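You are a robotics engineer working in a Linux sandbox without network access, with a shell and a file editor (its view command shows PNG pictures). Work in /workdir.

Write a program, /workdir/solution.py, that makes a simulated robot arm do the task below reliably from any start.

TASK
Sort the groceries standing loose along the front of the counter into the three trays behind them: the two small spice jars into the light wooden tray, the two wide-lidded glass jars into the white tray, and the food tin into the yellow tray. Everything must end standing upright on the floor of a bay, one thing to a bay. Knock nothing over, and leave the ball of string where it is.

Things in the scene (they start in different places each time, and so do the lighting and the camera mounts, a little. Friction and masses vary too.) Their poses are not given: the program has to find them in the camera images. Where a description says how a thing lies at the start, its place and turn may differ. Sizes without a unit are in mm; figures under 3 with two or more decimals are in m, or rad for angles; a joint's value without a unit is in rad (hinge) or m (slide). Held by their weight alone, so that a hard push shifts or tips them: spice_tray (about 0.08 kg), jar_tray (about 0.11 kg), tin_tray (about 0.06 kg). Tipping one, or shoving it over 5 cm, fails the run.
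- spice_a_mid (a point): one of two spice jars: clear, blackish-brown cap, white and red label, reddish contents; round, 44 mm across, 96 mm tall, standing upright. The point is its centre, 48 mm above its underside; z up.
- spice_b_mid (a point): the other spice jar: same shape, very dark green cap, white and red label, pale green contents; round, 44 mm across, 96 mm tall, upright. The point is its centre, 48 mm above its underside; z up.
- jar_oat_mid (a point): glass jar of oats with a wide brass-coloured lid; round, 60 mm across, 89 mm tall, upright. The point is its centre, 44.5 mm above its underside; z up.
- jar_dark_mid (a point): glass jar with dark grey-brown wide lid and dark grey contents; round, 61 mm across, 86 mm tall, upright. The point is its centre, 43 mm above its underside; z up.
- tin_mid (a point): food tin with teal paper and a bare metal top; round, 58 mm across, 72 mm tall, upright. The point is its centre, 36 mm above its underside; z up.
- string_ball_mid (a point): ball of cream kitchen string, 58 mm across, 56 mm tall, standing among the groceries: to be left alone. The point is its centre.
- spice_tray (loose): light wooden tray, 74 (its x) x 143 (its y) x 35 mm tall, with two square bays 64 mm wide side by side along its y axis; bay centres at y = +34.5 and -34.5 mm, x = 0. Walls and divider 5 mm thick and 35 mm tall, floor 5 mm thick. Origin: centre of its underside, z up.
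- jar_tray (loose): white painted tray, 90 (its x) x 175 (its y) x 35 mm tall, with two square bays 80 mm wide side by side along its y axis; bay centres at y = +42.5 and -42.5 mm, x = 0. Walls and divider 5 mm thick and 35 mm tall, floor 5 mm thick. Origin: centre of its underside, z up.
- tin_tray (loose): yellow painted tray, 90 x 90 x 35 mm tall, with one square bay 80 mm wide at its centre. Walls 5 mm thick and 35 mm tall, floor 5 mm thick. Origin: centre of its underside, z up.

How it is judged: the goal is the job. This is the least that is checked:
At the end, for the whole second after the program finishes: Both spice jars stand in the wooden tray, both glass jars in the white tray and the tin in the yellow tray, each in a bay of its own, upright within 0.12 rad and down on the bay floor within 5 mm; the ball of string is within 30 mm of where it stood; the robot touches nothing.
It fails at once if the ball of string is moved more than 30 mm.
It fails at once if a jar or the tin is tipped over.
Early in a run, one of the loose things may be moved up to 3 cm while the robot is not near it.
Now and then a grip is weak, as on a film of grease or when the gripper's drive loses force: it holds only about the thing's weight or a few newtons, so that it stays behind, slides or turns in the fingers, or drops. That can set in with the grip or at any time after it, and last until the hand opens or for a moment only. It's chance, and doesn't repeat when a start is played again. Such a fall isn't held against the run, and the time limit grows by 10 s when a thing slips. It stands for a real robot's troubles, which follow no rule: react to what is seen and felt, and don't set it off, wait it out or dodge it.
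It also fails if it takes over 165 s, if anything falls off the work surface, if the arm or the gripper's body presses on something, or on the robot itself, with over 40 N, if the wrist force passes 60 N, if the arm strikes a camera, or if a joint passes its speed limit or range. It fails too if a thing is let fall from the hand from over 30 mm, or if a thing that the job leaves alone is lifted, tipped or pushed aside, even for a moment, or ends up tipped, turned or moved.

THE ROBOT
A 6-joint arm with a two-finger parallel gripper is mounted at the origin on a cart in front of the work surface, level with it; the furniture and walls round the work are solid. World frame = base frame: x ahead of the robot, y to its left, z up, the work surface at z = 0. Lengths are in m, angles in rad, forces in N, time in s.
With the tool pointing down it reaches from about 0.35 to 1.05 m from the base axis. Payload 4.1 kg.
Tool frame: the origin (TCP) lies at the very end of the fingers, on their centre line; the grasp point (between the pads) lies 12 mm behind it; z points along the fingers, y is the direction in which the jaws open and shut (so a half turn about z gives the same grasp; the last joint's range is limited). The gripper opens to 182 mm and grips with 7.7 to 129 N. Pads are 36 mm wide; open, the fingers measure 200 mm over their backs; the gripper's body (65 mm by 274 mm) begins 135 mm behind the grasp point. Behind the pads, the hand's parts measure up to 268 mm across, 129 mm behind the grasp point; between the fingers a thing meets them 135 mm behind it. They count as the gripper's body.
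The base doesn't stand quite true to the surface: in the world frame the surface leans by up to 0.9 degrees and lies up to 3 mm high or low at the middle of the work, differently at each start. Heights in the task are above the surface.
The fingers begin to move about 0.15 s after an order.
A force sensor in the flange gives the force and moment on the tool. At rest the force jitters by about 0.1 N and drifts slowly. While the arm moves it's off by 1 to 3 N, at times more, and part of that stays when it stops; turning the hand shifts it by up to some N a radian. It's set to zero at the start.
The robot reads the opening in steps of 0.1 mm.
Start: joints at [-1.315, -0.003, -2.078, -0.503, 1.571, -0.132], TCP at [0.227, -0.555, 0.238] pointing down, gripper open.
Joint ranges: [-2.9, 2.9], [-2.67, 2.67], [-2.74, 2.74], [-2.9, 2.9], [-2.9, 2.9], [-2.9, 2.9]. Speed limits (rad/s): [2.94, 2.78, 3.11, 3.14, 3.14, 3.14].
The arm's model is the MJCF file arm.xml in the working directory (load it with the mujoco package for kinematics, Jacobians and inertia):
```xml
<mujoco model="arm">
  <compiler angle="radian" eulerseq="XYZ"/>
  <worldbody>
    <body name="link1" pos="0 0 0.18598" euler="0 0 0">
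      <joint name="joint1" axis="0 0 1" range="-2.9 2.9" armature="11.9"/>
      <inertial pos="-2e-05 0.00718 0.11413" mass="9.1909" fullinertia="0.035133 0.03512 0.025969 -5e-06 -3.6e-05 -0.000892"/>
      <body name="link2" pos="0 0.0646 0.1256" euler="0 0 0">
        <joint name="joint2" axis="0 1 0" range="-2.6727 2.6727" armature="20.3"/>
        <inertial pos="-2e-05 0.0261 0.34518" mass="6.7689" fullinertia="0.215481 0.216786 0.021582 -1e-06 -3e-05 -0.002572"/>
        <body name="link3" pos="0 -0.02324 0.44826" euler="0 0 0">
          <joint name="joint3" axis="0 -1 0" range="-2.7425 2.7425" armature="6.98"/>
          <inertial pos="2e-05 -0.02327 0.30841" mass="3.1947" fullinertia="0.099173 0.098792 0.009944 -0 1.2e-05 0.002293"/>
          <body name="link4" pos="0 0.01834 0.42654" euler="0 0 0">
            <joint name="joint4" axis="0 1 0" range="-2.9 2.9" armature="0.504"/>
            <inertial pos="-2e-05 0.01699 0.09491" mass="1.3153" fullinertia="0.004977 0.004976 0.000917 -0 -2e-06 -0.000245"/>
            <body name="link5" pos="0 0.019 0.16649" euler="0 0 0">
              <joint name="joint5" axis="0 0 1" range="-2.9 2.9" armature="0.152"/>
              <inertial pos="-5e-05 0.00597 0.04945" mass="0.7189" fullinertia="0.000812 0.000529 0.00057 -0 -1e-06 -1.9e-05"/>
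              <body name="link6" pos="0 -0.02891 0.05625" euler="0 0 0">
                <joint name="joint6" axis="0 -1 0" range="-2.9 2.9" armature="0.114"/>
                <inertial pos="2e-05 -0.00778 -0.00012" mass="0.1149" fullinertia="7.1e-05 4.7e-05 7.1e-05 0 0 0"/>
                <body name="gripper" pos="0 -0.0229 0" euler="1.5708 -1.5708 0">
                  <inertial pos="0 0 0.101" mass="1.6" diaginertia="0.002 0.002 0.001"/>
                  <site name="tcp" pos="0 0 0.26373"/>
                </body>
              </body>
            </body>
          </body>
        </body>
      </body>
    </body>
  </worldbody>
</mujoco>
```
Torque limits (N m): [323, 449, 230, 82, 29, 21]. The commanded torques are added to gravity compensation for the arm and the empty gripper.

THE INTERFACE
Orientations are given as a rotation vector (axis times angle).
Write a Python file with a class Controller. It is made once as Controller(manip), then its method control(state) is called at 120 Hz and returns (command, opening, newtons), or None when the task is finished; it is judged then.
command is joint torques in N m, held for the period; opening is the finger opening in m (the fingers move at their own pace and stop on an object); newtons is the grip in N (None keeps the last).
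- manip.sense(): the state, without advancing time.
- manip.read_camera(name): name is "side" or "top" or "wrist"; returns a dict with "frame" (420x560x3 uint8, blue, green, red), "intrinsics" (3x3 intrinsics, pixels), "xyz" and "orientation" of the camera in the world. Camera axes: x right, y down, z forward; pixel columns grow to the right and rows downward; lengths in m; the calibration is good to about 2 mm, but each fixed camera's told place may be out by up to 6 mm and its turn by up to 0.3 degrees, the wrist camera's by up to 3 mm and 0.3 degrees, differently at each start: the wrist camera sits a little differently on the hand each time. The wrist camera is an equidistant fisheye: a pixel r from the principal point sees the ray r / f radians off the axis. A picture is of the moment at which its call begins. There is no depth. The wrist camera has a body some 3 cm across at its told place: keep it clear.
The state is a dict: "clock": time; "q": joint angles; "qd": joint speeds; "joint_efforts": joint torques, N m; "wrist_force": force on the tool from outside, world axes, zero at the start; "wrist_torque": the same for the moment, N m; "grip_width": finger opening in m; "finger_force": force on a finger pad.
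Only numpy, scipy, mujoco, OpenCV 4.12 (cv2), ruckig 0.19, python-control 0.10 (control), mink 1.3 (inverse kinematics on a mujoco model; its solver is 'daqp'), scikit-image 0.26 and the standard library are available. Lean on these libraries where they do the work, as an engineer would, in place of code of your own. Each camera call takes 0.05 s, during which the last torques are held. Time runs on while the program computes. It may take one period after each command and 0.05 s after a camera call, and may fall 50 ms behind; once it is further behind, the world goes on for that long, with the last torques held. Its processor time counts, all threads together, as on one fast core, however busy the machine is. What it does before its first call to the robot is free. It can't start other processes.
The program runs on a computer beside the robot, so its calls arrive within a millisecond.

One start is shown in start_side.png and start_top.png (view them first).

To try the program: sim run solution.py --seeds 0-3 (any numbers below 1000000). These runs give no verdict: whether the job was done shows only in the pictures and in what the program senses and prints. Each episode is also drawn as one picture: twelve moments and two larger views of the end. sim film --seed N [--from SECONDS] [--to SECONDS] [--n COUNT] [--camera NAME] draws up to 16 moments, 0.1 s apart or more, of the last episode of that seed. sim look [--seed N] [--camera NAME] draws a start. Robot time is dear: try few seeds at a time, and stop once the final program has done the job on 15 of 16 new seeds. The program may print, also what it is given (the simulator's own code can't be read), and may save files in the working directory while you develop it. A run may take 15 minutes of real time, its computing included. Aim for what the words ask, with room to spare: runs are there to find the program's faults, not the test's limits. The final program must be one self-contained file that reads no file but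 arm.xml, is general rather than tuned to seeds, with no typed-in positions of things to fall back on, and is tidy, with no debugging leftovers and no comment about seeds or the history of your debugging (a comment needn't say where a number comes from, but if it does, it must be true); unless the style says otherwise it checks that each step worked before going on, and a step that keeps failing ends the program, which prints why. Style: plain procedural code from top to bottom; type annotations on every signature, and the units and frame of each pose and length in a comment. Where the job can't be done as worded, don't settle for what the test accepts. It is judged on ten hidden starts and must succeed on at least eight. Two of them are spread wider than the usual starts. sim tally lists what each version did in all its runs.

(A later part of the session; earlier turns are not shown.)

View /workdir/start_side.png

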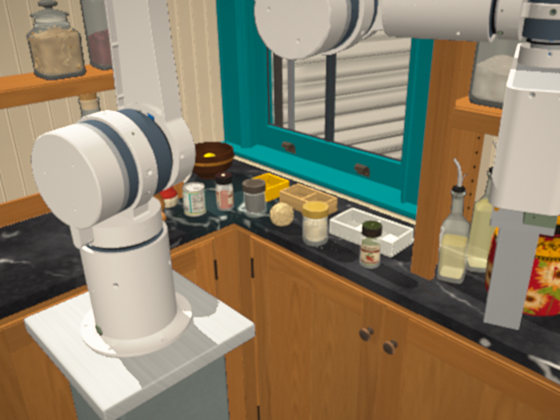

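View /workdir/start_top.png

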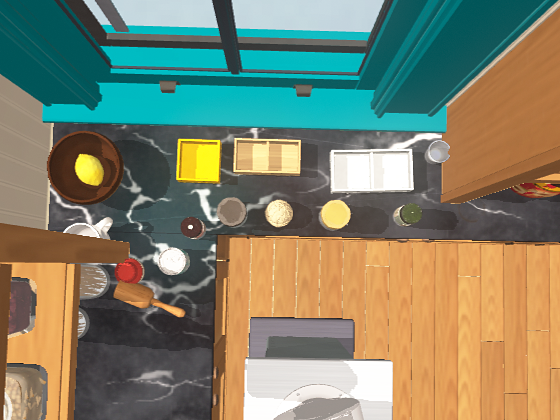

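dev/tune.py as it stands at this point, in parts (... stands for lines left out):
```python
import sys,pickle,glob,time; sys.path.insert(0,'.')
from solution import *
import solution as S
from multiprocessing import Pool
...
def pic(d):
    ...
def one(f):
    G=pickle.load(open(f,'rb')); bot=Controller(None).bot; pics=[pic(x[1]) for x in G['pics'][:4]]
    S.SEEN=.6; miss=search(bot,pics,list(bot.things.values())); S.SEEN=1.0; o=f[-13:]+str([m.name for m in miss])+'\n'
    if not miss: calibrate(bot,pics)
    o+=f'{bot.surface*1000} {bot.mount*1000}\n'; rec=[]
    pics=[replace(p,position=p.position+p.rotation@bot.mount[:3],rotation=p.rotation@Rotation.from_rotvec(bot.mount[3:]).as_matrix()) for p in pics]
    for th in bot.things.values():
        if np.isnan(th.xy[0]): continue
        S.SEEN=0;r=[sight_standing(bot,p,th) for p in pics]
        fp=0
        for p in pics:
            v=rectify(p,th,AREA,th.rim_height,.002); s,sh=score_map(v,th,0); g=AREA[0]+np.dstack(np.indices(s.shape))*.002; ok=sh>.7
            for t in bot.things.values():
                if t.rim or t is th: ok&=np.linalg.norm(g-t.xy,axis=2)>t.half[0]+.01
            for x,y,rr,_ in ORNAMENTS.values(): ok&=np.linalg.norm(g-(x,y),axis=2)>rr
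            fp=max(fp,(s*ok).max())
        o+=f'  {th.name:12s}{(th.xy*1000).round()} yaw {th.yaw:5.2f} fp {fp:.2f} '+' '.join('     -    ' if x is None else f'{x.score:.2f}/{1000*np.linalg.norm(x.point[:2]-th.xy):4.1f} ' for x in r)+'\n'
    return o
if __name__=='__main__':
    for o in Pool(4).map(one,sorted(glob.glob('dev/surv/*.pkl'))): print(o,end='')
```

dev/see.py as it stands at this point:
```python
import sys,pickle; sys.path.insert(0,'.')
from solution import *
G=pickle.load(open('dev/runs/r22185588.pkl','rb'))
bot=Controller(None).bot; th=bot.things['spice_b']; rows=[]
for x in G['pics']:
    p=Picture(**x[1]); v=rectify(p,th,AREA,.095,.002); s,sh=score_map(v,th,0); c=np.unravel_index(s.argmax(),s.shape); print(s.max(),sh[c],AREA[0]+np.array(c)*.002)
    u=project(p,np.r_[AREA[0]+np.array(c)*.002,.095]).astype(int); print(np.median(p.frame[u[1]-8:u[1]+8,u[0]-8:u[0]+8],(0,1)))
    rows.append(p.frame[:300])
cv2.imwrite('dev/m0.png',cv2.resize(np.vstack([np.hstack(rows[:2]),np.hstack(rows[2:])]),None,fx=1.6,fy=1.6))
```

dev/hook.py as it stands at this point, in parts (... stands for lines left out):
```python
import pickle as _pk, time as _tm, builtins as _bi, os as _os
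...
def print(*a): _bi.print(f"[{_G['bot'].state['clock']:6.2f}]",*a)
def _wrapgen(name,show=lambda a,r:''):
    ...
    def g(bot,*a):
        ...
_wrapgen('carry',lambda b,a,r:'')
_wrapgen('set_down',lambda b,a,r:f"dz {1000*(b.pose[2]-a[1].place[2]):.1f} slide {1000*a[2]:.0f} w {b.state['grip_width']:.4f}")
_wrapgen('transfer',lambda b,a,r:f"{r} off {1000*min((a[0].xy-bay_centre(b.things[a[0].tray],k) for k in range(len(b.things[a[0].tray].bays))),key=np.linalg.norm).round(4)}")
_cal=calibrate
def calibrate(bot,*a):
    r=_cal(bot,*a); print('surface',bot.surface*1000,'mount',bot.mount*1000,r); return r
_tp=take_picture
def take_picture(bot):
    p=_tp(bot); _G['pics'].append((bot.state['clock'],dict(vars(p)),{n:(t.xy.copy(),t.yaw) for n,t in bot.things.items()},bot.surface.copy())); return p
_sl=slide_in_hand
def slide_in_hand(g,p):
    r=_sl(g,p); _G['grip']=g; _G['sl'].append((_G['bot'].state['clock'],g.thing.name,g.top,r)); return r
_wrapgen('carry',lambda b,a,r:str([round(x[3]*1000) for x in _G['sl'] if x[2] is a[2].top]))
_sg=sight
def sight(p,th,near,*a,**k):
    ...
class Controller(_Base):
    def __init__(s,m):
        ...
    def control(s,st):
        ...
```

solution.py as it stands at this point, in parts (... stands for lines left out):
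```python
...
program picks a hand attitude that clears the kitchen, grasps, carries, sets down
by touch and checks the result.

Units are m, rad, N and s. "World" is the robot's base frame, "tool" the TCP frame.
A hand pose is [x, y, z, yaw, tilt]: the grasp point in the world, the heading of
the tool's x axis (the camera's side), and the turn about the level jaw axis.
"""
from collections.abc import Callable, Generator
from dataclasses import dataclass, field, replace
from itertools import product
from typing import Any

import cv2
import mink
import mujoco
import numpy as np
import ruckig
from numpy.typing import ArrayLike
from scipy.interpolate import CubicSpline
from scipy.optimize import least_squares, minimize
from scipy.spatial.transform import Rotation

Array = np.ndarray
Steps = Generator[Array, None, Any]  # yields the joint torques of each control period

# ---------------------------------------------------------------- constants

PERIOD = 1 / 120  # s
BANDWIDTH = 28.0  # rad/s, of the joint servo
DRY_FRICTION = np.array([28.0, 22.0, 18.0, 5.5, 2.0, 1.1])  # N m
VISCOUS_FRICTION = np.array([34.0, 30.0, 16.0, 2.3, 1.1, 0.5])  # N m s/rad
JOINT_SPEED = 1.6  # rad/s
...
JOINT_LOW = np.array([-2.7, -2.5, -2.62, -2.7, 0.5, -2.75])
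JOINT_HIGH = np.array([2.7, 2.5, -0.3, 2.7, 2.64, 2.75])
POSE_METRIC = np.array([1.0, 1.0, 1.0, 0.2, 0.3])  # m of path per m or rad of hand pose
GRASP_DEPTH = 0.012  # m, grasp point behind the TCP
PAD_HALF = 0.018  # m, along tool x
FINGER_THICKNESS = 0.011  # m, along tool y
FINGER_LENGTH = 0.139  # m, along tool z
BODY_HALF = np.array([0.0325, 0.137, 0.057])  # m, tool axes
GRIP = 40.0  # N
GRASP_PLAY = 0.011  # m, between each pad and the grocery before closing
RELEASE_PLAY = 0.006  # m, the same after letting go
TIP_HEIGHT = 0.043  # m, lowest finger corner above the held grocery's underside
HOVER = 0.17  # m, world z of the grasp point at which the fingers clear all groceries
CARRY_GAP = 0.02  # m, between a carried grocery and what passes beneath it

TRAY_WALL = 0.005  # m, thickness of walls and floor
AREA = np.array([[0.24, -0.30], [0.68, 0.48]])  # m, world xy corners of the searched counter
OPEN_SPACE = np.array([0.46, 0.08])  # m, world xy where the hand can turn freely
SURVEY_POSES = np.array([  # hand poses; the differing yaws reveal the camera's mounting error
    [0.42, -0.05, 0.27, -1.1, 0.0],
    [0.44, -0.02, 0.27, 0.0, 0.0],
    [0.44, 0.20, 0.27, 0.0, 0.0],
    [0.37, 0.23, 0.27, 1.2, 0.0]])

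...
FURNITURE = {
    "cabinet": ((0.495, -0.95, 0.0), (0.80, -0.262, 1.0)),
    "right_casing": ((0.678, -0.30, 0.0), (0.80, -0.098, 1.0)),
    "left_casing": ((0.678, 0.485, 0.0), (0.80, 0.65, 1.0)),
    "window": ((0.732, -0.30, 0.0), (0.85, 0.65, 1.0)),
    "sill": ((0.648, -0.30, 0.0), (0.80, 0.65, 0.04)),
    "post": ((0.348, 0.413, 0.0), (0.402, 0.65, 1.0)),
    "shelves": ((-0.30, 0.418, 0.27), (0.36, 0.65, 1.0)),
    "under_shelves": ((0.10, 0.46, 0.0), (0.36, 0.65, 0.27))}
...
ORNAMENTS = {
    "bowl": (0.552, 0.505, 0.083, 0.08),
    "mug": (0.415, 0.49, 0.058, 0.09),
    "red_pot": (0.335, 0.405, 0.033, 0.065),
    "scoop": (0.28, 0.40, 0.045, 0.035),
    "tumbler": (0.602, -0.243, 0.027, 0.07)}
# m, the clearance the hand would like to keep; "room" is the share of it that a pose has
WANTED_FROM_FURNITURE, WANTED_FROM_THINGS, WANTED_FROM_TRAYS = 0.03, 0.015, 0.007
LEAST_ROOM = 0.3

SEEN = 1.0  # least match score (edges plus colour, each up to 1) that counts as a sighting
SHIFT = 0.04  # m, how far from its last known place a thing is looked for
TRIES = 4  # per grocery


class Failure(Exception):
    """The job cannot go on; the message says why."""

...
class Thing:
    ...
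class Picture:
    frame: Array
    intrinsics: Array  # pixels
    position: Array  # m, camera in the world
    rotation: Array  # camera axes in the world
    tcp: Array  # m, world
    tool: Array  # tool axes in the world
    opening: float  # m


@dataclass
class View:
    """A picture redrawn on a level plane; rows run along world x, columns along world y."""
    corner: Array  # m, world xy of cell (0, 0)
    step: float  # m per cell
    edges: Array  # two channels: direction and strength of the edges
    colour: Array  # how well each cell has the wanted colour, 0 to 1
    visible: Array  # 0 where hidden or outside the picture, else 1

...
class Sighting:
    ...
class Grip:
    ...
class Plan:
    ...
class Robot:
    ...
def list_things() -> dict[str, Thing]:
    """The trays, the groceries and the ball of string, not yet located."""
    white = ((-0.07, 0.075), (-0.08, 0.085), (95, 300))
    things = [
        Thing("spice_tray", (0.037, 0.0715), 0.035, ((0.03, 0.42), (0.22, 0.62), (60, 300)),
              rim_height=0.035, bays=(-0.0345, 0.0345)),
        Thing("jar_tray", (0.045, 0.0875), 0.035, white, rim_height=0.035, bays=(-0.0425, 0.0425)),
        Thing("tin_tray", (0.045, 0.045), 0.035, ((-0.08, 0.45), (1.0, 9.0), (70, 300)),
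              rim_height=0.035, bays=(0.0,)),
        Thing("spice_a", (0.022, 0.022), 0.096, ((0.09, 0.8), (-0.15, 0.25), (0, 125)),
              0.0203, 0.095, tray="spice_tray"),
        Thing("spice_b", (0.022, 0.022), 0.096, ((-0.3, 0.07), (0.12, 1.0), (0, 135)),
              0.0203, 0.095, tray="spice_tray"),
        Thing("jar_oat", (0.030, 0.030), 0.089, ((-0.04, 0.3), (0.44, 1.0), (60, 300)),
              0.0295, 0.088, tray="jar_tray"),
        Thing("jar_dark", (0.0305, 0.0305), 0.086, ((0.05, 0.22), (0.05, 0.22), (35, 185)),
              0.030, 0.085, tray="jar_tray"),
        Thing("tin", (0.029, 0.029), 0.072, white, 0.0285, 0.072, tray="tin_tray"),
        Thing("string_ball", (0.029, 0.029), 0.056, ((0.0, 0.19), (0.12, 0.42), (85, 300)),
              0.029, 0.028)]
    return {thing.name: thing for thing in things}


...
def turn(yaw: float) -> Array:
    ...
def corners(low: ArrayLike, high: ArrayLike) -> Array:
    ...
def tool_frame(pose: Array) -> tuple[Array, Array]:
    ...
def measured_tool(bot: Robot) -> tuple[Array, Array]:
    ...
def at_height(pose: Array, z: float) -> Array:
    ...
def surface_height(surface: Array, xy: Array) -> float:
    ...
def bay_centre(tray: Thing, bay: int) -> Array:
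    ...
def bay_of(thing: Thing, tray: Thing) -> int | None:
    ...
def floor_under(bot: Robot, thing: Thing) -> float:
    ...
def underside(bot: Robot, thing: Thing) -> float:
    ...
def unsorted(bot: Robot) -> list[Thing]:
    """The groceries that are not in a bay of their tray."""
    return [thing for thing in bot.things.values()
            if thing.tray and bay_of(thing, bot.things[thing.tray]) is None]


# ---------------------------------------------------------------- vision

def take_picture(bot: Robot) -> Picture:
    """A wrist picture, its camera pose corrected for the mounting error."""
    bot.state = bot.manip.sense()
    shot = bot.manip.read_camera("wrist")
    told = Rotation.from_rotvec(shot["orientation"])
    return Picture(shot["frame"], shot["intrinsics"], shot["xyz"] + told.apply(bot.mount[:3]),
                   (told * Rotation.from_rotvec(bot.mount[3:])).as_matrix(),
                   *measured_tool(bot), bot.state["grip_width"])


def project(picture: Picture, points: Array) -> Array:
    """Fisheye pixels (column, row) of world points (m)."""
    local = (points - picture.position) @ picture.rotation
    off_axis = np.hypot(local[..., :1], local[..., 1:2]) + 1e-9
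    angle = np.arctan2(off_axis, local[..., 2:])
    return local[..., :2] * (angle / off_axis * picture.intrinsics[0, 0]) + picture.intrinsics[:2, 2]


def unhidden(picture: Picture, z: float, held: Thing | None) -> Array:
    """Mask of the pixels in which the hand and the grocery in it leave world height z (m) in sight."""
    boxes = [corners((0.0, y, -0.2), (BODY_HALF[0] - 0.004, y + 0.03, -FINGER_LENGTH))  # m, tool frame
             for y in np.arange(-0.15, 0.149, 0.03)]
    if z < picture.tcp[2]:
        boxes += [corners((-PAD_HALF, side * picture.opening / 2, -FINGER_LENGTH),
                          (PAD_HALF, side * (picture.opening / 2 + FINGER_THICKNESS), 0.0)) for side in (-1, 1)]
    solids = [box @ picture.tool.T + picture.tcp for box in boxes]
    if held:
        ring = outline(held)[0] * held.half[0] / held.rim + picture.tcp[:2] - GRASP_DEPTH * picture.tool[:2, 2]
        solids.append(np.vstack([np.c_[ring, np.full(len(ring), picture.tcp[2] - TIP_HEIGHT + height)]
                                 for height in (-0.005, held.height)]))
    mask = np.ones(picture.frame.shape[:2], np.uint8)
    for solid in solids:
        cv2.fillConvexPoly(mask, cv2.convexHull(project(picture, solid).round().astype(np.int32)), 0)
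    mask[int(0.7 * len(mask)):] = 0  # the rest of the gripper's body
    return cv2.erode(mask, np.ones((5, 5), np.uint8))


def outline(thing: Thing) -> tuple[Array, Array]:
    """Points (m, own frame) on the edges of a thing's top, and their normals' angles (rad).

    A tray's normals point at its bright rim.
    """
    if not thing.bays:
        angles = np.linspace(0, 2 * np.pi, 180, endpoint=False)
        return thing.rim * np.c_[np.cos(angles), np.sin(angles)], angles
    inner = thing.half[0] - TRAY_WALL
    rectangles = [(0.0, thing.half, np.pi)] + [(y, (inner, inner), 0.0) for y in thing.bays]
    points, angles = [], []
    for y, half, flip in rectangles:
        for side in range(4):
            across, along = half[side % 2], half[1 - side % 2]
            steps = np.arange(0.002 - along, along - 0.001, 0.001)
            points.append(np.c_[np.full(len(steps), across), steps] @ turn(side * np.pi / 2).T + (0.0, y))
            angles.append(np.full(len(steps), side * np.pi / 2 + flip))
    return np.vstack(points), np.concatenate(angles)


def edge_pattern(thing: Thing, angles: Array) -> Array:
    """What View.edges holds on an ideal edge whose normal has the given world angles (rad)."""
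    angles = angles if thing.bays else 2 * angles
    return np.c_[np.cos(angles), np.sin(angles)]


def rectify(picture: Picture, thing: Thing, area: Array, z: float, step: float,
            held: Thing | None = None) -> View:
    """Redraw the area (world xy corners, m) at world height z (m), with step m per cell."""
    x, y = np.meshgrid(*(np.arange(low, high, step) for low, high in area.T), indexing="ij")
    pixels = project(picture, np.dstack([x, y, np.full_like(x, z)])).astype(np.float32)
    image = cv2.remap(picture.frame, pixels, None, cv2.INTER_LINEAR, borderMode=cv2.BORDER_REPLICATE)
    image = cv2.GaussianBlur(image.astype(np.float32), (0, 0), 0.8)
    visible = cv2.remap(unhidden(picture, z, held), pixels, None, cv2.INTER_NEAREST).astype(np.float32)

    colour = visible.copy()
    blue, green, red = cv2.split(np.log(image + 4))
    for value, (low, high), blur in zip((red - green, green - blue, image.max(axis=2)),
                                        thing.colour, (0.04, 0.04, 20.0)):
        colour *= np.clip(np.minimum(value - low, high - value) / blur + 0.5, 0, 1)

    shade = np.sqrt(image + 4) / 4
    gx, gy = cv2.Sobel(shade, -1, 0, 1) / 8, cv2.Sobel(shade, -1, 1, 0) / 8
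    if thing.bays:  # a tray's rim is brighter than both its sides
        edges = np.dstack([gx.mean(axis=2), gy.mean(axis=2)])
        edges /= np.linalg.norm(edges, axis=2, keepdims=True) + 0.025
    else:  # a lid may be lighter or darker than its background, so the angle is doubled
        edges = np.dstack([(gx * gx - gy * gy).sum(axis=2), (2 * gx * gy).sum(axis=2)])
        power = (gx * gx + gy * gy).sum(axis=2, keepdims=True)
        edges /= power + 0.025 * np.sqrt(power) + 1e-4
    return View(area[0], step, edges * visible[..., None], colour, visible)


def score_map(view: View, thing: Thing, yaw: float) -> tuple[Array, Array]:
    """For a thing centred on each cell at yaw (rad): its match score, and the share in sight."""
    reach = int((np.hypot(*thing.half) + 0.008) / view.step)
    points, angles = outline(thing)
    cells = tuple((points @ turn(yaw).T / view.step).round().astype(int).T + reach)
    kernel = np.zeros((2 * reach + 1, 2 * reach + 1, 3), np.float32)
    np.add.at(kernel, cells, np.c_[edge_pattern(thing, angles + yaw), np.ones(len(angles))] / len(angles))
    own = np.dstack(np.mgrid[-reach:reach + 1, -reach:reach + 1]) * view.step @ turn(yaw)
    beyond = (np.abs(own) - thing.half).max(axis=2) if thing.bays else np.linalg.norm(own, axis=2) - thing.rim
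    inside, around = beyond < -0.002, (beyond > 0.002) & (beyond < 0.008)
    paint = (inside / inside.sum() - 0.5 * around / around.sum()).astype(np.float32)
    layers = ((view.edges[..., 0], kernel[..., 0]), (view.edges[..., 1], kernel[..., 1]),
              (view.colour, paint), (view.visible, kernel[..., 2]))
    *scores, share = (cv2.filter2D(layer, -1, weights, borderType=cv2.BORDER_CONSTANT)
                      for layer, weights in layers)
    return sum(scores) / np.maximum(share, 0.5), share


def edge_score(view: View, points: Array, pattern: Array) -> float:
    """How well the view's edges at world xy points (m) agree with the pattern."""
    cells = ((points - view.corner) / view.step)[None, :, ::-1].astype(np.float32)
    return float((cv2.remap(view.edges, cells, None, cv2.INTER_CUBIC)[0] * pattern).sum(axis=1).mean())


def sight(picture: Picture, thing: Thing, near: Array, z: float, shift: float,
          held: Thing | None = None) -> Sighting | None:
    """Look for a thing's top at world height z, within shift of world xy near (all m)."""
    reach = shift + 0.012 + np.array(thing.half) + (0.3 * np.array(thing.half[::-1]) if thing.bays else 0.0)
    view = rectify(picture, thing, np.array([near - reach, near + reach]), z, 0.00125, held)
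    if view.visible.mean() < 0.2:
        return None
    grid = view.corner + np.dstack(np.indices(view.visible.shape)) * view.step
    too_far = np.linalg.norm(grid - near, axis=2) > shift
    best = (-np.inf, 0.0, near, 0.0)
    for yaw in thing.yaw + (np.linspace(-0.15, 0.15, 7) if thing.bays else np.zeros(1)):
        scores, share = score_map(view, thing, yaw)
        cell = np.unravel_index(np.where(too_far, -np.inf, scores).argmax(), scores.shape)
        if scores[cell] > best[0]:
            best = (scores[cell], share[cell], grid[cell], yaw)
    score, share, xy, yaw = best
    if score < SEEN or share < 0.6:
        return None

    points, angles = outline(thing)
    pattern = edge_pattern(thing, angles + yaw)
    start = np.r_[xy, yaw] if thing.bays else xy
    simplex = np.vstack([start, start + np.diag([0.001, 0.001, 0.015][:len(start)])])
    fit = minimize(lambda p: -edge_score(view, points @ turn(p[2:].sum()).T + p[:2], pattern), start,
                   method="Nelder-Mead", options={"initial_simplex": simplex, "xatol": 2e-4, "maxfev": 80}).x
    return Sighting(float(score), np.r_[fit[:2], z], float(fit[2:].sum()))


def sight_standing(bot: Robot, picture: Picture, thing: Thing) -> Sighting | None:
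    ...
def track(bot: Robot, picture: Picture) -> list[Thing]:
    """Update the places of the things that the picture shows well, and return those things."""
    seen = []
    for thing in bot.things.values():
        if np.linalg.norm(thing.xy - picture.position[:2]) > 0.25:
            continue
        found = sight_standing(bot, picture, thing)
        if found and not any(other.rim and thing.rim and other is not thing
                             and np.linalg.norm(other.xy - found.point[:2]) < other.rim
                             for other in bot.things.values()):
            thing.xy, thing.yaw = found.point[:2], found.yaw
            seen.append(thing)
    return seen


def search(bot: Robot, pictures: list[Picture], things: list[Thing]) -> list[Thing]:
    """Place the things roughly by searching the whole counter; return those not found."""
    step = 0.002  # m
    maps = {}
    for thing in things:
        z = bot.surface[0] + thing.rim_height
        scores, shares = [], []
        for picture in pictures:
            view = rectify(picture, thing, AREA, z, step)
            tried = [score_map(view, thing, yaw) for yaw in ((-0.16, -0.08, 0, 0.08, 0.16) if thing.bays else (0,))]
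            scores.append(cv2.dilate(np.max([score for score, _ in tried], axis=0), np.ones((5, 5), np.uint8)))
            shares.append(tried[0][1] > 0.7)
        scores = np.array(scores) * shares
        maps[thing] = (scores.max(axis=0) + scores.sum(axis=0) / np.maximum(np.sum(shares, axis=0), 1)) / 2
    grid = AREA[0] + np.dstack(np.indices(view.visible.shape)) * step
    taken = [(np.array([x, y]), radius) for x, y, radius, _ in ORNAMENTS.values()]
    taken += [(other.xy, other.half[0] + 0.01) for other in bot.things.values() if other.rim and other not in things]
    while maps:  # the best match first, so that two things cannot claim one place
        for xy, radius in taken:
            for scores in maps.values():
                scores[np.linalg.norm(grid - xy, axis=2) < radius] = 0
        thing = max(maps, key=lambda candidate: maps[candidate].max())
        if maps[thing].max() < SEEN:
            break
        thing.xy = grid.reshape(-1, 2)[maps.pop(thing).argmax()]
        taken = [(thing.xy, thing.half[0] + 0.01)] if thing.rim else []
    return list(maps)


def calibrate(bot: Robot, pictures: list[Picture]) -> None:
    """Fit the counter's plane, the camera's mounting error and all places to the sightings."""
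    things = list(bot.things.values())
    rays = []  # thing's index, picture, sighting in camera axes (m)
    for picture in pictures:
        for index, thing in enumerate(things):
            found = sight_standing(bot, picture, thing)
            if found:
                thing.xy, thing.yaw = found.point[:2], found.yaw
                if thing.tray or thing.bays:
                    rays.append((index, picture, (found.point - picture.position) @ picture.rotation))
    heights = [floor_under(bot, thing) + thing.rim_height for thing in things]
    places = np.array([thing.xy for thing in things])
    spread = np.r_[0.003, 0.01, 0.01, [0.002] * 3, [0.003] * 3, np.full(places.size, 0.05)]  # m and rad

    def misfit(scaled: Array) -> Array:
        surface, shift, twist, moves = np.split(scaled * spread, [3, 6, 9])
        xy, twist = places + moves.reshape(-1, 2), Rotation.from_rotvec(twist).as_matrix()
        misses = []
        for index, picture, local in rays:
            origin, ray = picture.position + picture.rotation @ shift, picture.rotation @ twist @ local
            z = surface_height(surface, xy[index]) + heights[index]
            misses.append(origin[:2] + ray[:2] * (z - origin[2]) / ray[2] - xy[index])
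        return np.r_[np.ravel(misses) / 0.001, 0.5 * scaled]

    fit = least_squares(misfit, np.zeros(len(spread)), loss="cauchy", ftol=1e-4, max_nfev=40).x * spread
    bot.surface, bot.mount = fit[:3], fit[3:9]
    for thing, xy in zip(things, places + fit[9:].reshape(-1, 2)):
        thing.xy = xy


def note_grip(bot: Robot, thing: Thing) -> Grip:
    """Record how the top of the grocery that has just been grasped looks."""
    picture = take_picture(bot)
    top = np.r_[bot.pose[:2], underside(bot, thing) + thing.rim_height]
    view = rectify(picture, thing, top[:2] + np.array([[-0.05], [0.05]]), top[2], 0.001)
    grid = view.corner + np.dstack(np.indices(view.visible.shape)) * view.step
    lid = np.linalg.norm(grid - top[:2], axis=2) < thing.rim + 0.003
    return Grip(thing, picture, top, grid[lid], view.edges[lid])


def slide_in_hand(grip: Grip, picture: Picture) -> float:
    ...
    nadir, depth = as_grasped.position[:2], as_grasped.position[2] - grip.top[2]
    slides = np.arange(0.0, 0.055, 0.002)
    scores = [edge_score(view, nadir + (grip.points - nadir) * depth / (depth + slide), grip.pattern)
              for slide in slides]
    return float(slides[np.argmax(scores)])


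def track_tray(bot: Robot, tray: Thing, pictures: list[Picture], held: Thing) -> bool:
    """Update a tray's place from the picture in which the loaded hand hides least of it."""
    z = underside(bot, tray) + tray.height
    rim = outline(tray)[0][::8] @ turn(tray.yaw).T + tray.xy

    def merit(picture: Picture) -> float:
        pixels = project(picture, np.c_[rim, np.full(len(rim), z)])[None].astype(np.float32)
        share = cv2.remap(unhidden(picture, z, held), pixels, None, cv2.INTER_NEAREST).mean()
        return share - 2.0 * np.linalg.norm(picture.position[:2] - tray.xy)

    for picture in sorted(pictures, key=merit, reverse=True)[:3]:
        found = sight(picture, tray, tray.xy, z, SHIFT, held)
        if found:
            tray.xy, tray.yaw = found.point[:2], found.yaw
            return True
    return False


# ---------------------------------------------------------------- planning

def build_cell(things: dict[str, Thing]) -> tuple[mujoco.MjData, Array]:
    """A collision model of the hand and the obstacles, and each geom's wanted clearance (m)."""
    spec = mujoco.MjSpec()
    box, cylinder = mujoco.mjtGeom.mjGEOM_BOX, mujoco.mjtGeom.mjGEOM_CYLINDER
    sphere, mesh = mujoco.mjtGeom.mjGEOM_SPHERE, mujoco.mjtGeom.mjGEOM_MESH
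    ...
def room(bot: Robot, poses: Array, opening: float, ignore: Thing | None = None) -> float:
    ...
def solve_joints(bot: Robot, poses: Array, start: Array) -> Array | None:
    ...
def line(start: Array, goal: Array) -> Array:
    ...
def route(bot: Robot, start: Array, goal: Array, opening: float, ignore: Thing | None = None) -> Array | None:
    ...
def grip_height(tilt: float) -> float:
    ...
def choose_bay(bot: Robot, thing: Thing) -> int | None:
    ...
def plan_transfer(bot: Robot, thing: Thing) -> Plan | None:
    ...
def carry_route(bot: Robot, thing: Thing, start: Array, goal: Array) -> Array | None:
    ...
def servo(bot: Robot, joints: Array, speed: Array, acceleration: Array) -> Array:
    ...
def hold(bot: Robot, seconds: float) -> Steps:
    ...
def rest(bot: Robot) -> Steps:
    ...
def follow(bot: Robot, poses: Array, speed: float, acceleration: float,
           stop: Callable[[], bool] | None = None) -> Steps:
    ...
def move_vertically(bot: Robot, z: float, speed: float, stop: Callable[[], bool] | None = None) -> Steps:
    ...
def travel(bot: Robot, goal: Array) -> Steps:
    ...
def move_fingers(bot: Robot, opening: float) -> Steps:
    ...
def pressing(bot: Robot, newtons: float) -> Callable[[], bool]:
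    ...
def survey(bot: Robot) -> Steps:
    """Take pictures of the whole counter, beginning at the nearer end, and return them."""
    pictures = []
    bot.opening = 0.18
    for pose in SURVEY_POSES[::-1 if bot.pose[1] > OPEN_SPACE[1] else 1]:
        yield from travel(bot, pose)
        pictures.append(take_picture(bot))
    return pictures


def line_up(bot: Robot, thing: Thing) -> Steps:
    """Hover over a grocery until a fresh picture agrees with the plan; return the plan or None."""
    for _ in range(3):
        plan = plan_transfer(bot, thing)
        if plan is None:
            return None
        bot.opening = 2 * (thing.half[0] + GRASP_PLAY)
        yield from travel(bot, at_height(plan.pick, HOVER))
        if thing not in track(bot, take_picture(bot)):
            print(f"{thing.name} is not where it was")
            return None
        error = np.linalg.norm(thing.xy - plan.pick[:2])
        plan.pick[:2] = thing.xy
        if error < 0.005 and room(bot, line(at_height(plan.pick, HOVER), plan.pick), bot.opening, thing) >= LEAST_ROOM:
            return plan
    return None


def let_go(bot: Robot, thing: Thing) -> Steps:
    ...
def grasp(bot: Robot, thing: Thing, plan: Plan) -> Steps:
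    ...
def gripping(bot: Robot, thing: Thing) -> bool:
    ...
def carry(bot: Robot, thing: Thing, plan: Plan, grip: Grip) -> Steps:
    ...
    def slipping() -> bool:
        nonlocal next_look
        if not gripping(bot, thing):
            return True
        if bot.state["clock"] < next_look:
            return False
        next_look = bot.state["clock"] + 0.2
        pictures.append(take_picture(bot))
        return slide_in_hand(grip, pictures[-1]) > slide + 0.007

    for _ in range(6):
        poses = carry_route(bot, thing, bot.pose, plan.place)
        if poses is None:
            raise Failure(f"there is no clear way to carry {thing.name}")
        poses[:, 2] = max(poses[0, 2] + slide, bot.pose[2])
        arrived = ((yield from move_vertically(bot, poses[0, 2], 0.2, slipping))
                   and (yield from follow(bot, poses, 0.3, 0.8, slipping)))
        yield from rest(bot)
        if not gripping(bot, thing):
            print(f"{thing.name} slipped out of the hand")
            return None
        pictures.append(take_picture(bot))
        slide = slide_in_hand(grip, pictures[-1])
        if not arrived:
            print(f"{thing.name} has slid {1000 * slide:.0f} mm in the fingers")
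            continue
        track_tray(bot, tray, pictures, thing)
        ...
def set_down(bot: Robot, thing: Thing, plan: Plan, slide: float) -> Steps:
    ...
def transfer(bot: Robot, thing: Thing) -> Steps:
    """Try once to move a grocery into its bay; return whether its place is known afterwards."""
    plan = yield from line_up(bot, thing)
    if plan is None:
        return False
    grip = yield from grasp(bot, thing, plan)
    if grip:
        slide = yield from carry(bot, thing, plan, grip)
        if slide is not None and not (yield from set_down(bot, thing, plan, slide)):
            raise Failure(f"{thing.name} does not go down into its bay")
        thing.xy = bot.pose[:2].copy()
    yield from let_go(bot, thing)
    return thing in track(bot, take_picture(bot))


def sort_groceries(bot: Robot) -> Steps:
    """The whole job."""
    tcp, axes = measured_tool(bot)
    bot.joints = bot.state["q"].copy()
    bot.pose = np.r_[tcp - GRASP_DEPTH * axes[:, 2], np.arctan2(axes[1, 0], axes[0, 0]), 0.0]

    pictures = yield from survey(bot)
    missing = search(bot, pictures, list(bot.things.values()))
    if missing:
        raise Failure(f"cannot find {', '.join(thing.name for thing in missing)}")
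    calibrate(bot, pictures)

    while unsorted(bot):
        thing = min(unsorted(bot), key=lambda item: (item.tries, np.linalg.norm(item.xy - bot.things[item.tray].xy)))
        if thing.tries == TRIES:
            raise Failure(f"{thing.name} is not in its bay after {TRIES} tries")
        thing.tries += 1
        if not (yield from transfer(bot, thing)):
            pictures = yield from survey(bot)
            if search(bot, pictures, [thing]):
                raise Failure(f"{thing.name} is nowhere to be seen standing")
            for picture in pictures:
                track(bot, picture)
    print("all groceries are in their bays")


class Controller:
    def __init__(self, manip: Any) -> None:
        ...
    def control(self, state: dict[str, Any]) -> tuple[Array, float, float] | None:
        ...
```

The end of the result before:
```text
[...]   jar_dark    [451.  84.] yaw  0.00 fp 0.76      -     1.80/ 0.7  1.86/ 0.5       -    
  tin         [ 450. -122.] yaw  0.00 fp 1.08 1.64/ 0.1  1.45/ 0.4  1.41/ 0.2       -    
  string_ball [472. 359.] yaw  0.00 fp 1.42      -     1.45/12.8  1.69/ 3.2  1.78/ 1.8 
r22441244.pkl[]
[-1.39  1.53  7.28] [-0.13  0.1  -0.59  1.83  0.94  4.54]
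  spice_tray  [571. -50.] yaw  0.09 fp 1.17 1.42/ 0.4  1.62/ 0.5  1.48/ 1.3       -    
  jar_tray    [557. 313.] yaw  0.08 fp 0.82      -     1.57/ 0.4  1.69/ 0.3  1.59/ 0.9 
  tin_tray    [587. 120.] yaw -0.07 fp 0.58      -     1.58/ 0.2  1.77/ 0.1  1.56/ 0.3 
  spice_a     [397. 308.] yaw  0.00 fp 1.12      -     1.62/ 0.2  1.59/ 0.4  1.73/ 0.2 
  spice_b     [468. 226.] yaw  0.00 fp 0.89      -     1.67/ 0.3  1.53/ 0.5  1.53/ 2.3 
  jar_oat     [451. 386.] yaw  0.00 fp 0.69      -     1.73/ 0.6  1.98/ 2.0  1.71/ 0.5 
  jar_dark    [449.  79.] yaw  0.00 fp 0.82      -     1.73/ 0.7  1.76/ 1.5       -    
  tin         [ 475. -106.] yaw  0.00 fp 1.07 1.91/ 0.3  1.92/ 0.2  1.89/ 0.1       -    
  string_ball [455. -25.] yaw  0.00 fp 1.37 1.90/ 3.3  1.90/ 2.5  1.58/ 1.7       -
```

```bash
cd /workdir; python - <<'E'
s=open('solution.py').read()
def rep(a,b):
    global s
    assert a in s,a
    s=s.replace(a,b)
rep('''OPEN_SPACE =''','''COUNTER_CORNER = np.array([0.41, 0.22])  # m, world xy; below both values is the kitchen floor
OPEN_SPACE =''')
rep('''    taken = [(np.array([x, y]), radius) for''','''    for scores in maps.values():
        scores[np.all(grid < COUNTER_CORNER, axis=2)] = 0
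    taken = [(np.array([x, y]), radius) for''')
open('solution.py','w').write(s)
E
cat > dev/cols.py <<'E'
import sys; sys.path.insert(0,'dev')
from tune import *
def one(f):
    G=pickle.load(open(f,'rb')); bot=Controller(None).bot; pics=[pic(x[1]) for x in G['pics'][:4]]
    search(bot,pics,list(bot.things.values())); calibrate(bot,pics); o=[]
    for th in bot.things.values():
        for p in pics:
            r=sight_standing(bot,p,th)
            if r and np.linalg.norm(r.point[:2]-th.xy)<.005:
                g=np.random.default_rng(0).uniform(-.6,.6,(600,2))*th.half+r.point[:2]; u=project(p,np.c_[g,np.full(600,r.point[2])])[None].astype('f4')
                px=cv2.remap(cv2.GaussianBlur(p.frame.astype('f4'),(0,0),.8),u,None,1)[0]; L=np.log(px+4)
                o.append((th.name,[*np.median([L[:,2]-L[:,1],L[:,1]-L[:,0],px.max(1)],1),r.score],cv2.getRectSubPix(p.frame,(90,90),tuple(project(p,r.point)))))
    return o
if __name__=='__main__':
    R=sum(Pool(4).map(one,sorted(glob.glob('dev/surv/*.pkl'))),[]); rows=[]
    for n,t in list_things().items():
        L=sorted([r for r in R if r[0]==n],key=lambda r:r[1][3]); a=np.array([r[1] for r in L]); print(n,t.colour); print(np.percentile(a,[0,10,50,90,100],axis=0).T, '\n worst',a[:3].tolist().__len__() and a[:3].ravel())
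        rows.append(np.hstack([r[2] for r in L[:12]]))
    cv2.imwrite('dev/m0.png',cv2.resize(np.vstack(rows),None,fx=1.4,fy=1.4))
E
OMP_NUM_THREADS=1 python dev/cols.py
```

View /workdir/dev/m0.png

```text
spice_tray ((0.03, 0.42), (0.22, 0.62), (60, 300))
[[  0.01   0.03   0.13   0.24   0.26]
 [  0.26   0.31   0.38   0.44   0.47]
 [134.62 168.21 247.58 253.19 255.  ]
 [  1.11   1.3    1.55   1.71   1.85]] 
 worst [  0.01   0.27 255.     1.11   0.03   0.27 252.9    1.22   0.15   0.36 223.71   1.23]
jar_tray ((-0.07, 0.075), (-0.08, 0.085), (95, 300))
[[ -0.02  -0.01   0.     0.01   0.06]
 [ -0.01  -0.     0.     0.03   0.07]
 [142.91 195.14 253.99 255.   255.  ]
 [  1.2    1.39   1.57   1.71   1.82]] 
 worst [  0.     0.01 255.     1.2    0.01   0.03 179.21   1.22   0.     0.   255.     1.23]
tin_tray ((-0.08, 0.45), (1.0, 9.0), (70, 300))
[[ -0.     0.     0.03   0.17   0.24]
 [  2.97   3.89   4.14   4.17   4.17]
 [198.98 240.99 254.   255.   255.  ]
 [  1.36   1.44   1.58   1.69   1.78]] 
 worst [  0.03   4.07 250.93   1.36   0.02   4.15 255.     1.39   0.07   4.1  254.     1.4 ]
spice_a ((0.09, 0.8), (-0.15, 0.25), (0, 125))
[[ 0.25  0.31  0.37  0.41  0.42]
 [ 0.02  0.02  0.06  0.09  0.11]
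 [35.8  43.48 69.73 83.58 92.02]
 [ 1.49  1.55  1.62  1.73  1.87]] 
 worst [ 0.37  0.09 35.8   1.49  0.37  0.05 63.03  1.53  0.34  0.08 76.11  1.53]
spice_b ((-0.3, 0.07), (0.12, 1.0), (0, 135))
[[ -0.18  -0.17  -0.14  -0.12   0.01]
 [  0.33   0.46   0.57   0.59   0.63]
 [ 45.18  58.05  83.12 104.02 108.6 ]
 [  1.42   1.54   1.62   1.7    1.79]] 
 worst [ 0.01  0.33 58.05  1.42 -0.14  0.57 78.77  1.45 -0.13  0.56 78.69  1.51]
jar_oat ((-0.04, 0.3), (0.44, 1.0), (60, 300))
[[  0.01   0.05   0.13   0.19   0.21]
 [  0.49   0.6    0.65   0.71   0.74]
 [124.21 157.25 236.13 251.76 255.  ]
 [  1.36   1.58   1.82   1.91   1.99]] 
 worst [  0.03   0.54 253.99   1.36   0.01   0.49 255.     1.41   0.04   0.56 252.76   1.46]
jar_dark ((0.05, 0.22), (0.05, 0.22), (35, 185))
[[  0.05   0.07   0.1    0.13   0.15]
 [  0.09   0.09   0.12   0.17   0.18]
 [ 58.8   76.87 117.57 144.35 164.41]
 [  1.15   1.43   1.72   1.84   1.92]] 
 worst [ 0.05  0.09 79.1   1.15  0.05  0.09 75.73  1.2   0.06  0.09 58.8   1.3 ]
tin ((-0.07, 0.075), (-0.08, 0.085), (95, 300))
[[ -0.02  -0.01   0.     0.03   0.04]
 [ -0.     0.     0.02   0.06   0.08]
 [154.56 182.2  246.57 254.96 255.  ]
 [  1.4    1.64   1.85   1.95   1.99]] 
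 worst [  0.03   0.08 183.49   1.4    0.03   0.08 170.79   1.46   0.03   0.06 236.36   1.5 ]
string_ball ((0.0, 0.19), (0.12, 0.42), (85, 300))
[[  0.02   0.03   0.07   0.12   0.14]
 [  0.14   0.2    0.26   0.3    0.33]
 [145.17 170.33 237.39 250.21 254.04]
 [  1.47   1.58   1.82   1.9    2.17]] 
 worst [  0.1    0.26 158.55   1.47   0.07   0.24 179.48   1.5    0.02   0.21 243.36   1.53]
```

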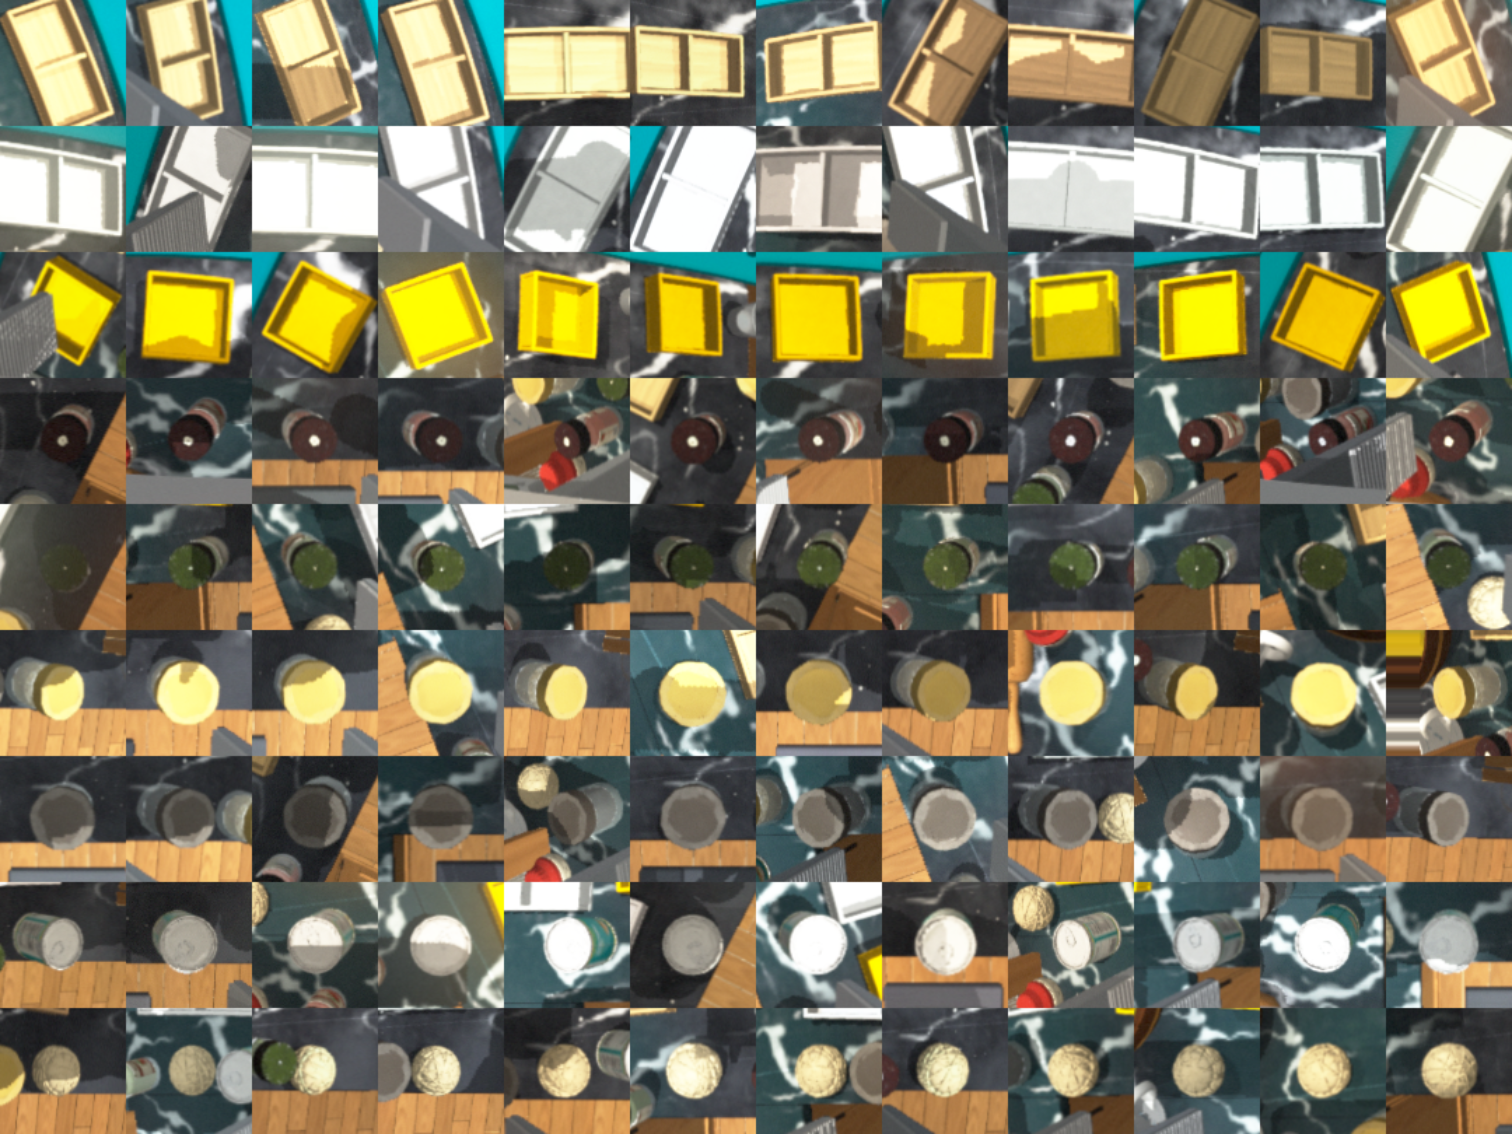

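```bash
cd /workdir; python - <<'E'
s=open('solution.py').read()
def rep(a,b):
    global s
    assert a in s,a
    s=s.replace(a,b)
def between(a,b,new):
    global s
    i=s.index(a); j=s.index(b,i); s=s[:i]+new+s[j:]
rep("white = ((-0.07, 0.075), (-0.08, 0.085), (95, 300))","white = ((-0.07, 0.095), (-0.08, 0.12), (100, 300))")
rep("((0.03, 0.42), (0.22, 0.62), (60, 300))","((-0.04, 0.42), (0.17, 0.62), (60, 300))")
rep("((0.09, 0.8), (-0.15, 0.25), (0, 125))","((0.13, 0.8), (-0.15, 0.25), (0, 125))")
rep("((-0.04, 0.3), (0.44, 1.0), (60, 300))","((-0.05, 0.3), (0.42, 1.0), (60, 300))")
rep("((0.05, 0.22), (0.05, 0.22), (35, 185))","((0.02, 0.23), (0.045, 0.24), (30, 195))")
rep("((0.0, 0.19), (0.12, 0.42), (85, 300))","((-0.02, 0.19), (0.11, 0.42), (95, 300))")
rep("from scipy.optimize import least_squares, minimize","from scipy.optimize import least_squares, linear_sum_assignment, minimize")
rep("import Rotation\n","import Rotation\nfrom skimage.feature import peak_local_max\n")
rep('''    opening: float  # m


@dataclass
class View''','''    opening: float  # m
    solids: list[Array]  # m, world, hull points of the groceries, which may hide a tray's rim


@dataclass
class View''')
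between('def take_picture','def project','''def take_picture(bot: Robot, held: Thing | None = None) -> Picture:
    """A wrist picture, its camera pose corrected for the mounting error."""
    bot.state = bot.manip.sense()
    shot = bot.manip.read_camera("wrist")
    told = Rotation.from_rotvec(shot["orientation"])
    tcp, axes = measured_tool(bot)
    solids = []
    for thing in bot.things.values():
        if thing is held:
            xy, levels = (tcp - GRASP_DEPTH * axes[:, 2])[:2], tcp[2] - TIP_HEIGHT + np.array([-0.005, thing.height])
        elif thing.tray and not np.isnan(thing.xy[0]):
            xy, levels = thing.xy, underside(bot, thing) + np.array([0.03, thing.height])
        else:
            continue
        ring = xy + outline(thing)[0][::10] * thing.half[0] / thing.rim
        solids.append(np.vstack([np.c_[ring, np.full(len(ring), z)] for z in levels]))
    return Picture(shot["frame"], shot["intrinsics"], shot["xyz"] + told.apply(bot.mount[:3]),
                   (told * Rotation.from_rotvec(bot.mount[3:])).as_matrix(),
                   tcp, axes, bot.state["grip_width"], solids)


''')
between('def unhidden','def outline','''def unhidden(picture: Picture, thing: Thing, z: float) -> Array:
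    """Mask of the pixels in which the thing's top, at world height z (m), can be seen."""
    boxes = [corners((0.0, y, -0.2), (BODY_HALF[0] - 0.004, y + 0.03, -FINGER_LENGTH))  # m, tool frame
             for y in np.arange(-0.15, 0.149, 0.03)]
    if z < picture.tcp[2]:
        boxes += [corners((-PAD_HALF, side * picture.opening / 2, -FINGER_LENGTH),
                          (PAD_HALF, side * (picture.opening / 2 + FINGER_THICKNESS), 0.0)) for side in (-1, 1)]
    mask = np.ones(picture.frame.shape[:2], np.uint8)
    for solid in [box @ picture.tool.T + picture.tcp for box in boxes] + (picture.solids if thing.bays else []):
        cv2.fillConvexPoly(mask, cv2.convexHull(project(picture, solid).round().astype(np.int32)), 0)
    mask[int(0.7 * len(mask)):] = 0  # the rest of the gripper's body
    return cv2.erode(mask, np.ones((5, 5), np.uint8))


''')
rep('''z: float, step: float,
            held: Thing | None = None) -> View:''','''z: float, step: float) -> View:''')
rep("unhidden(picture, z, held), pixels, None, cv2.INTER_NEAREST).astype","unhidden(picture, thing, z), pixels, None, cv2.INTER_NEAREST).astype")
between('    paint = (inside','def edge_score','''
    def mean(layer: Array, weights: Array, total: Array | float = 1.0) -> Array:
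        summed = cv2.filter2D(layer, -1, weights.astype(np.float32), borderType=cv2.BORDER_CONSTANT)
        return summed / np.maximum(total, 0.3)

    share = mean(view.visible, kernel[..., 2])
    edges = mean(view.edges[..., 0], kernel[..., 0], share) + mean(view.edges[..., 1], kernel[..., 1], share)
    within, without = (mean(view.colour, zone / zone.sum(), mean(view.visible, zone / zone.sum()))
                       for zone in (inside, around))
    return edges + within - 0.5 * without, share


''')
between('def sight(','def calibrate','''def share_in_sight(picture: Picture, thing: Thing, z: float) -> float:
    """How much of a thing's outline, at its last known place and world height z (m), is in sight."""
    rim = outline(thing)[0][::4] @ turn(thing.yaw).T + thing.xy
    pixels = project(picture, np.c_[rim, np.full(len(rim), z)])[None].astype(np.float32)
    return float(cv2.remap(unhidden(picture, thing, z), pixels, None, cv2.INTER_NEAREST).mean())


def sight(bot: Robot, picture: Picture, thing: Thing) -> Sighting | None:
    """Look for a thing standing at or near its last known place."""
    z = underside(bot, thing) + thing.rim_height
    farthest = 0.27 if thing.tray or thing.bays else 0.17  # m; a ball's outline is round only from above
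    if np.linalg.norm(thing.xy - picture.position[:2]) > farthest or share_in_sight(picture, thing, z) < IN_SIGHT:
        return None
    reach = SHIFT + 0.012 + np.array(thing.half) + (0.3 * np.array(thing.half[::-1]) if thing.bays else 0.0)
    view = rectify(picture, thing, np.array([thing.xy - reach, thing.xy + reach]), z, 0.00125)
    grid = cell_places(view)
    distance = np.linalg.norm(grid - thing.xy, axis=2)
    allowed = distance < SHIFT
    for other in bot.things.values():
        if thing.rim and other.rim and other is not thing:
            allowed &= ~(np.linalg.norm(grid - other.xy, axis=2) < other.rim)
    best = (-np.inf, thing.xy, 0.0)
    for yaw in thing.yaw + (np.linspace(-0.15, 0.15, 7) if thing.bays else np.zeros(1)):
        scores, share = score_map(view, thing, yaw)
        scores = np.where(allowed & (share > IN_SIGHT - 0.1), scores - 0.15 * (distance > 0.008), -np.inf)
        if scores.max() > best[0]:
            best = (scores.max(), grid.reshape(-1, 2)[scores.argmax()], yaw)
    score, xy, yaw = best
    if score < SEEN:
        return None

    points, angles = outline(thing)
    pattern = edge_pattern(thing, angles + yaw)
    start = np.r_[xy, yaw] if thing.bays else xy
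    simplex = np.vstack([start, start + np.diag([0.001, 0.001, 0.015][:len(start)])])
    fit = minimize(lambda p: -edge_score(view, points @ turn(p[2:].sum()).T + p[:2], pattern), start,
                   method="Nelder-Mead", options={"initial_simplex": simplex, "xatol": 2e-4, "maxfev": 80}).x
    return Sighting(float(score), np.r_[fit[:2], z], float(fit[2:].sum()))


def track(bot: Robot, picture: Picture, things: Iterable[Thing]) -> list[Thing]:
    """Update the places of those of the things that the picture shows well, and return them."""
    seen = []
    for thing in things:
        found = sight(bot, picture, thing)
        if found:
            thing.xy, thing.yaw = found.point[:2], found.yaw
            seen.append(thing)
    return seen


def evidence(bot: Robot, pictures: list[Picture], thing: Thing) -> tuple[Array, Array]:
    """World xy (m) of cells over the whole counter, and the thing's score there in the pictures."""
    scores, shown = [], []
    for picture in pictures:
        view = rectify(picture, thing, AREA, bot.surface[0] + thing.rim_height, 0.0025 if thing.bays else 0.002)
        tried = [score_map(view, thing, yaw) for yaw in ((-0.2, -0.1, 0, 0.1, 0.2) if thing.bays else (0,))]
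        scores.append(cv2.dilate(np.max([score for score, _ in tried], axis=0), np.ones((5, 5), np.uint8)))
        shown.append(tried[0][1] > IN_SIGHT)
    scores, grid = np.array(scores) * shown, cell_places(view)
    scores = (scores.max(axis=0) + scores.sum(axis=0) / np.maximum(np.sum(shown, axis=0), 1)) / 2
    scores[np.all(grid < COUNTER_CORNER, axis=2)] = 0
    for x, y, radius, _ in ORNAMENTS.values():
        scores[np.linalg.norm(grid - (x, y), axis=2) < radius] = 0
    return grid, scores


def search(bot: Robot, pictures: list[Picture], things: list[Thing]) -> list[Thing]:
    """Place the things roughly by searching the whole counter; return those not found.

    The best matches are shared out so that no two things claim the same spot.
    """
    maps = [evidence(bot, pictures, thing) for thing in things]
    taken = [other.xy for other in bot.things.values() if other.rim and other not in things]
    peaks = sorted(((scores[tuple(cell)], *grid[tuple(cell)]) for grid, scores in maps
                    for cell in peak_local_max(scores, 10, num_peaks=4, exclude_border=False)), reverse=True)
    spots = []
    for _, *xy in peaks:
        if all(np.linalg.norm(np.subtract(xy, spot)) > 0.04 for spot in taken + spots):
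            spots.append(np.array(xy))
    near = [[scores * (np.linalg.norm(grid - spot, axis=2) < 0.02) for spot in spots] for grid, scores in maps]
    table = np.array([[scores.max() for scores in row] for row in near])
    missing = list(things)
    for row, column in zip(*linear_sum_assignment(table, maximize=True)):
        if table[row, column] >= SEEN:
            things[row].xy = maps[row][0].reshape(-1, 2)[near[row][column].argmax()]
            missing.remove(things[row])
    return missing


''')
rep("found = sight_standing(bot, picture, thing)","found = sight(bot, picture, thing)")
rep("Callable, Generator","Callable, Generator, Iterable")
rep('''SHIFT = 0.04''','''IN_SIGHT = 0.72  # least share of an outline that must be unhidden
SHIFT = 0.04''')
rep('''def score_map(''','''def cell_places(view: View) -> Array:
    """World xy (m) of every cell of a view."""
    return view.corner + np.dstack(np.indices(view.visible.shape)) * view.step


def score_map(''')
rep('''    grid = view.corner + np.dstack(np.indices(view.visible.shape)) * view.step
    lid''','''    grid = cell_places(view)
    lid''')
between('def track_tray','# ---------------------------------------------------------------- planning','''def track_tray(bot: Robot, tray: Thing, pictures: list[Picture]) -> bool:
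    """Update a tray's place from the pictures that show it nearest and least hidden."""
    z = underside(bot, tray) + tray.height

    def merit(picture: Picture) -> float:
        return share_in_sight(picture, tray, z) - 1.5 * np.linalg.norm(picture.position[:2] - tray.xy)

    return any(track(bot, picture, [tray]) for picture in sorted(pictures, key=merit, reverse=True)[:6])


''')
rep("track_tray(bot, tray, pictures, thing)","track_tray(bot, tray, pictures)")
rep("pictures.append(take_picture(bot))\n        return slide","pictures.append(take_picture(bot, thing))\n        return slide")
rep("pictures.append(take_picture(bot))\n        slide =","pictures.append(take_picture(bot, thing))\n        slide =")
rep("track(bot, take_picture(bot))","track(bot, take_picture(bot), bot.things.values())")
rep("track(bot, picture)\n","track(bot, picture, bot.things.values())\n")
open('solution.py','w').write(s)
s=open('dev/hook.py').read()
rep('''def take_picture(bot):
    p=_tp(bot);''','''def take_picture(bot,*a):
    p=_tp(bot,*a);''')
between('def sight(','class Controller','''def sight(b,p,th):
    near=th.xy.copy(); r=_sg(b,p,th); _G['sg'].append((b.state['clock'],th.name,near,r and (r.score,r.point,r.yaw)))
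    if r and b.mount.any() and np.linalg.norm(r.point[:2]-near)>(.004 if th.name!='string_ball' else .009): print('  moved?',th.name,((r.point[:2]-near)*1000).round(1),round(r.score,2))
    return r
_tt=track_tray
def track_tray(*a):
    r=_tt(*a)
    if not r: print('TRAY UNSEEN')
    return r
''')
open('dev/hook.py','w').write(s)
s=open('dev/tune.py').read()
rep("d=dict(d)","d=dict(d); d.setdefault('solids',[])"); rep("sight_standing","sight"); rep("ok=sh>.7","ok=(sh>.7)&~np.all(g<COUNTER_CORNER,axis=2)")
rep("S.SEEN=.6; ","")
open('dev/tune.py','w').write(s)
E
OMP_NUM_THREADS=1 python dev/tune.py > dev/tune.txt; grep -c . dev/tune.txt; grep pkl dev/tune.txt | tr '\n' ' '; python - <<'E'
import re,collections,numpy as np
D=collections.defaultdict(list);F=collections.defaultdict(list)
for l in open('/workdir/dev/tune.txt'):
    if ' fp ' in l:
        n=l.split()[0].split('[')[0];F[n].append(float(re.search(r'fp (\S+)',l)[1]));v=[(float(a),float(b)) for a,b in re.findall(r'(\d\.\d\d)/ *(\d+\.\d)',l)];D[n]+=v
        if not v or max(b for a,b in v)>(3.5 if 'ball' not in n else 7): print(l,end='')
for n in D: print(n,np.percentile(np.array(D[n])[:,0],[0,5,50]).round(2),'fp',np.sort(F[n])[-4:])
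E
```

```text
187
r22185588.pkl[] r22391445.pkl[] r22392069.pkl[] r22392078.pkl[] r22393870.pkl[] r22407310.pkl[] r22407489.pkl[] r22408100.pkl[] r22409388.pkl[] r22422296.pkl[] r22423149.pkl[] r22423372.pkl[] r22425965.pkl[] r22438148.pkl[] r22439575.pkl[] r22439686.pkl[] r22441244.pkl[]   jar_oat     [427. -37.] yaw  0.00 fp 0.61 1.71/21.8  1.87/ 0.1  1.79/ 0.2       -    
  tin         [443. -30.] yaw  0.00 fp 1.26 1.79/15.8  1.86/ 0.2  1.79/ 0.3       -    
  spice_a     [ 449. -123.] yaw  0.00 fp 1.03 1.51/15.7  1.63/ 2.8       -          -    
spice_tray [1.05 1.38 1.59] fp [0.98 1.02 1.02 1.03]
jar_tray [1.25 1.42 1.59] fp [0.87 0.87 0.91 0.94]
tin_tray [1.38 1.4  1.57] fp [0.73 0.74 0.77 0.81]
spice_a [1.48 1.52 1.63] fp [0.78 1.03 1.03 1.05]
spice_b [0.95 1.44 1.6 ] fp [1.08 1.11 1.11 1.18]
jar_oat [1.43 1.52 1.84] fp [0.89 1.24 1.31 1.31]
jar_dark [1.56 1.63 1.77] fp [1.07 1.08 1.1  1.38]
tin [1.63 1.7  1.86] fp [1.13 1.16 1.22 1.26]
string_ball [1.67 1.72 1.85] fp [1.39 1.43 1.5  1.55]
```

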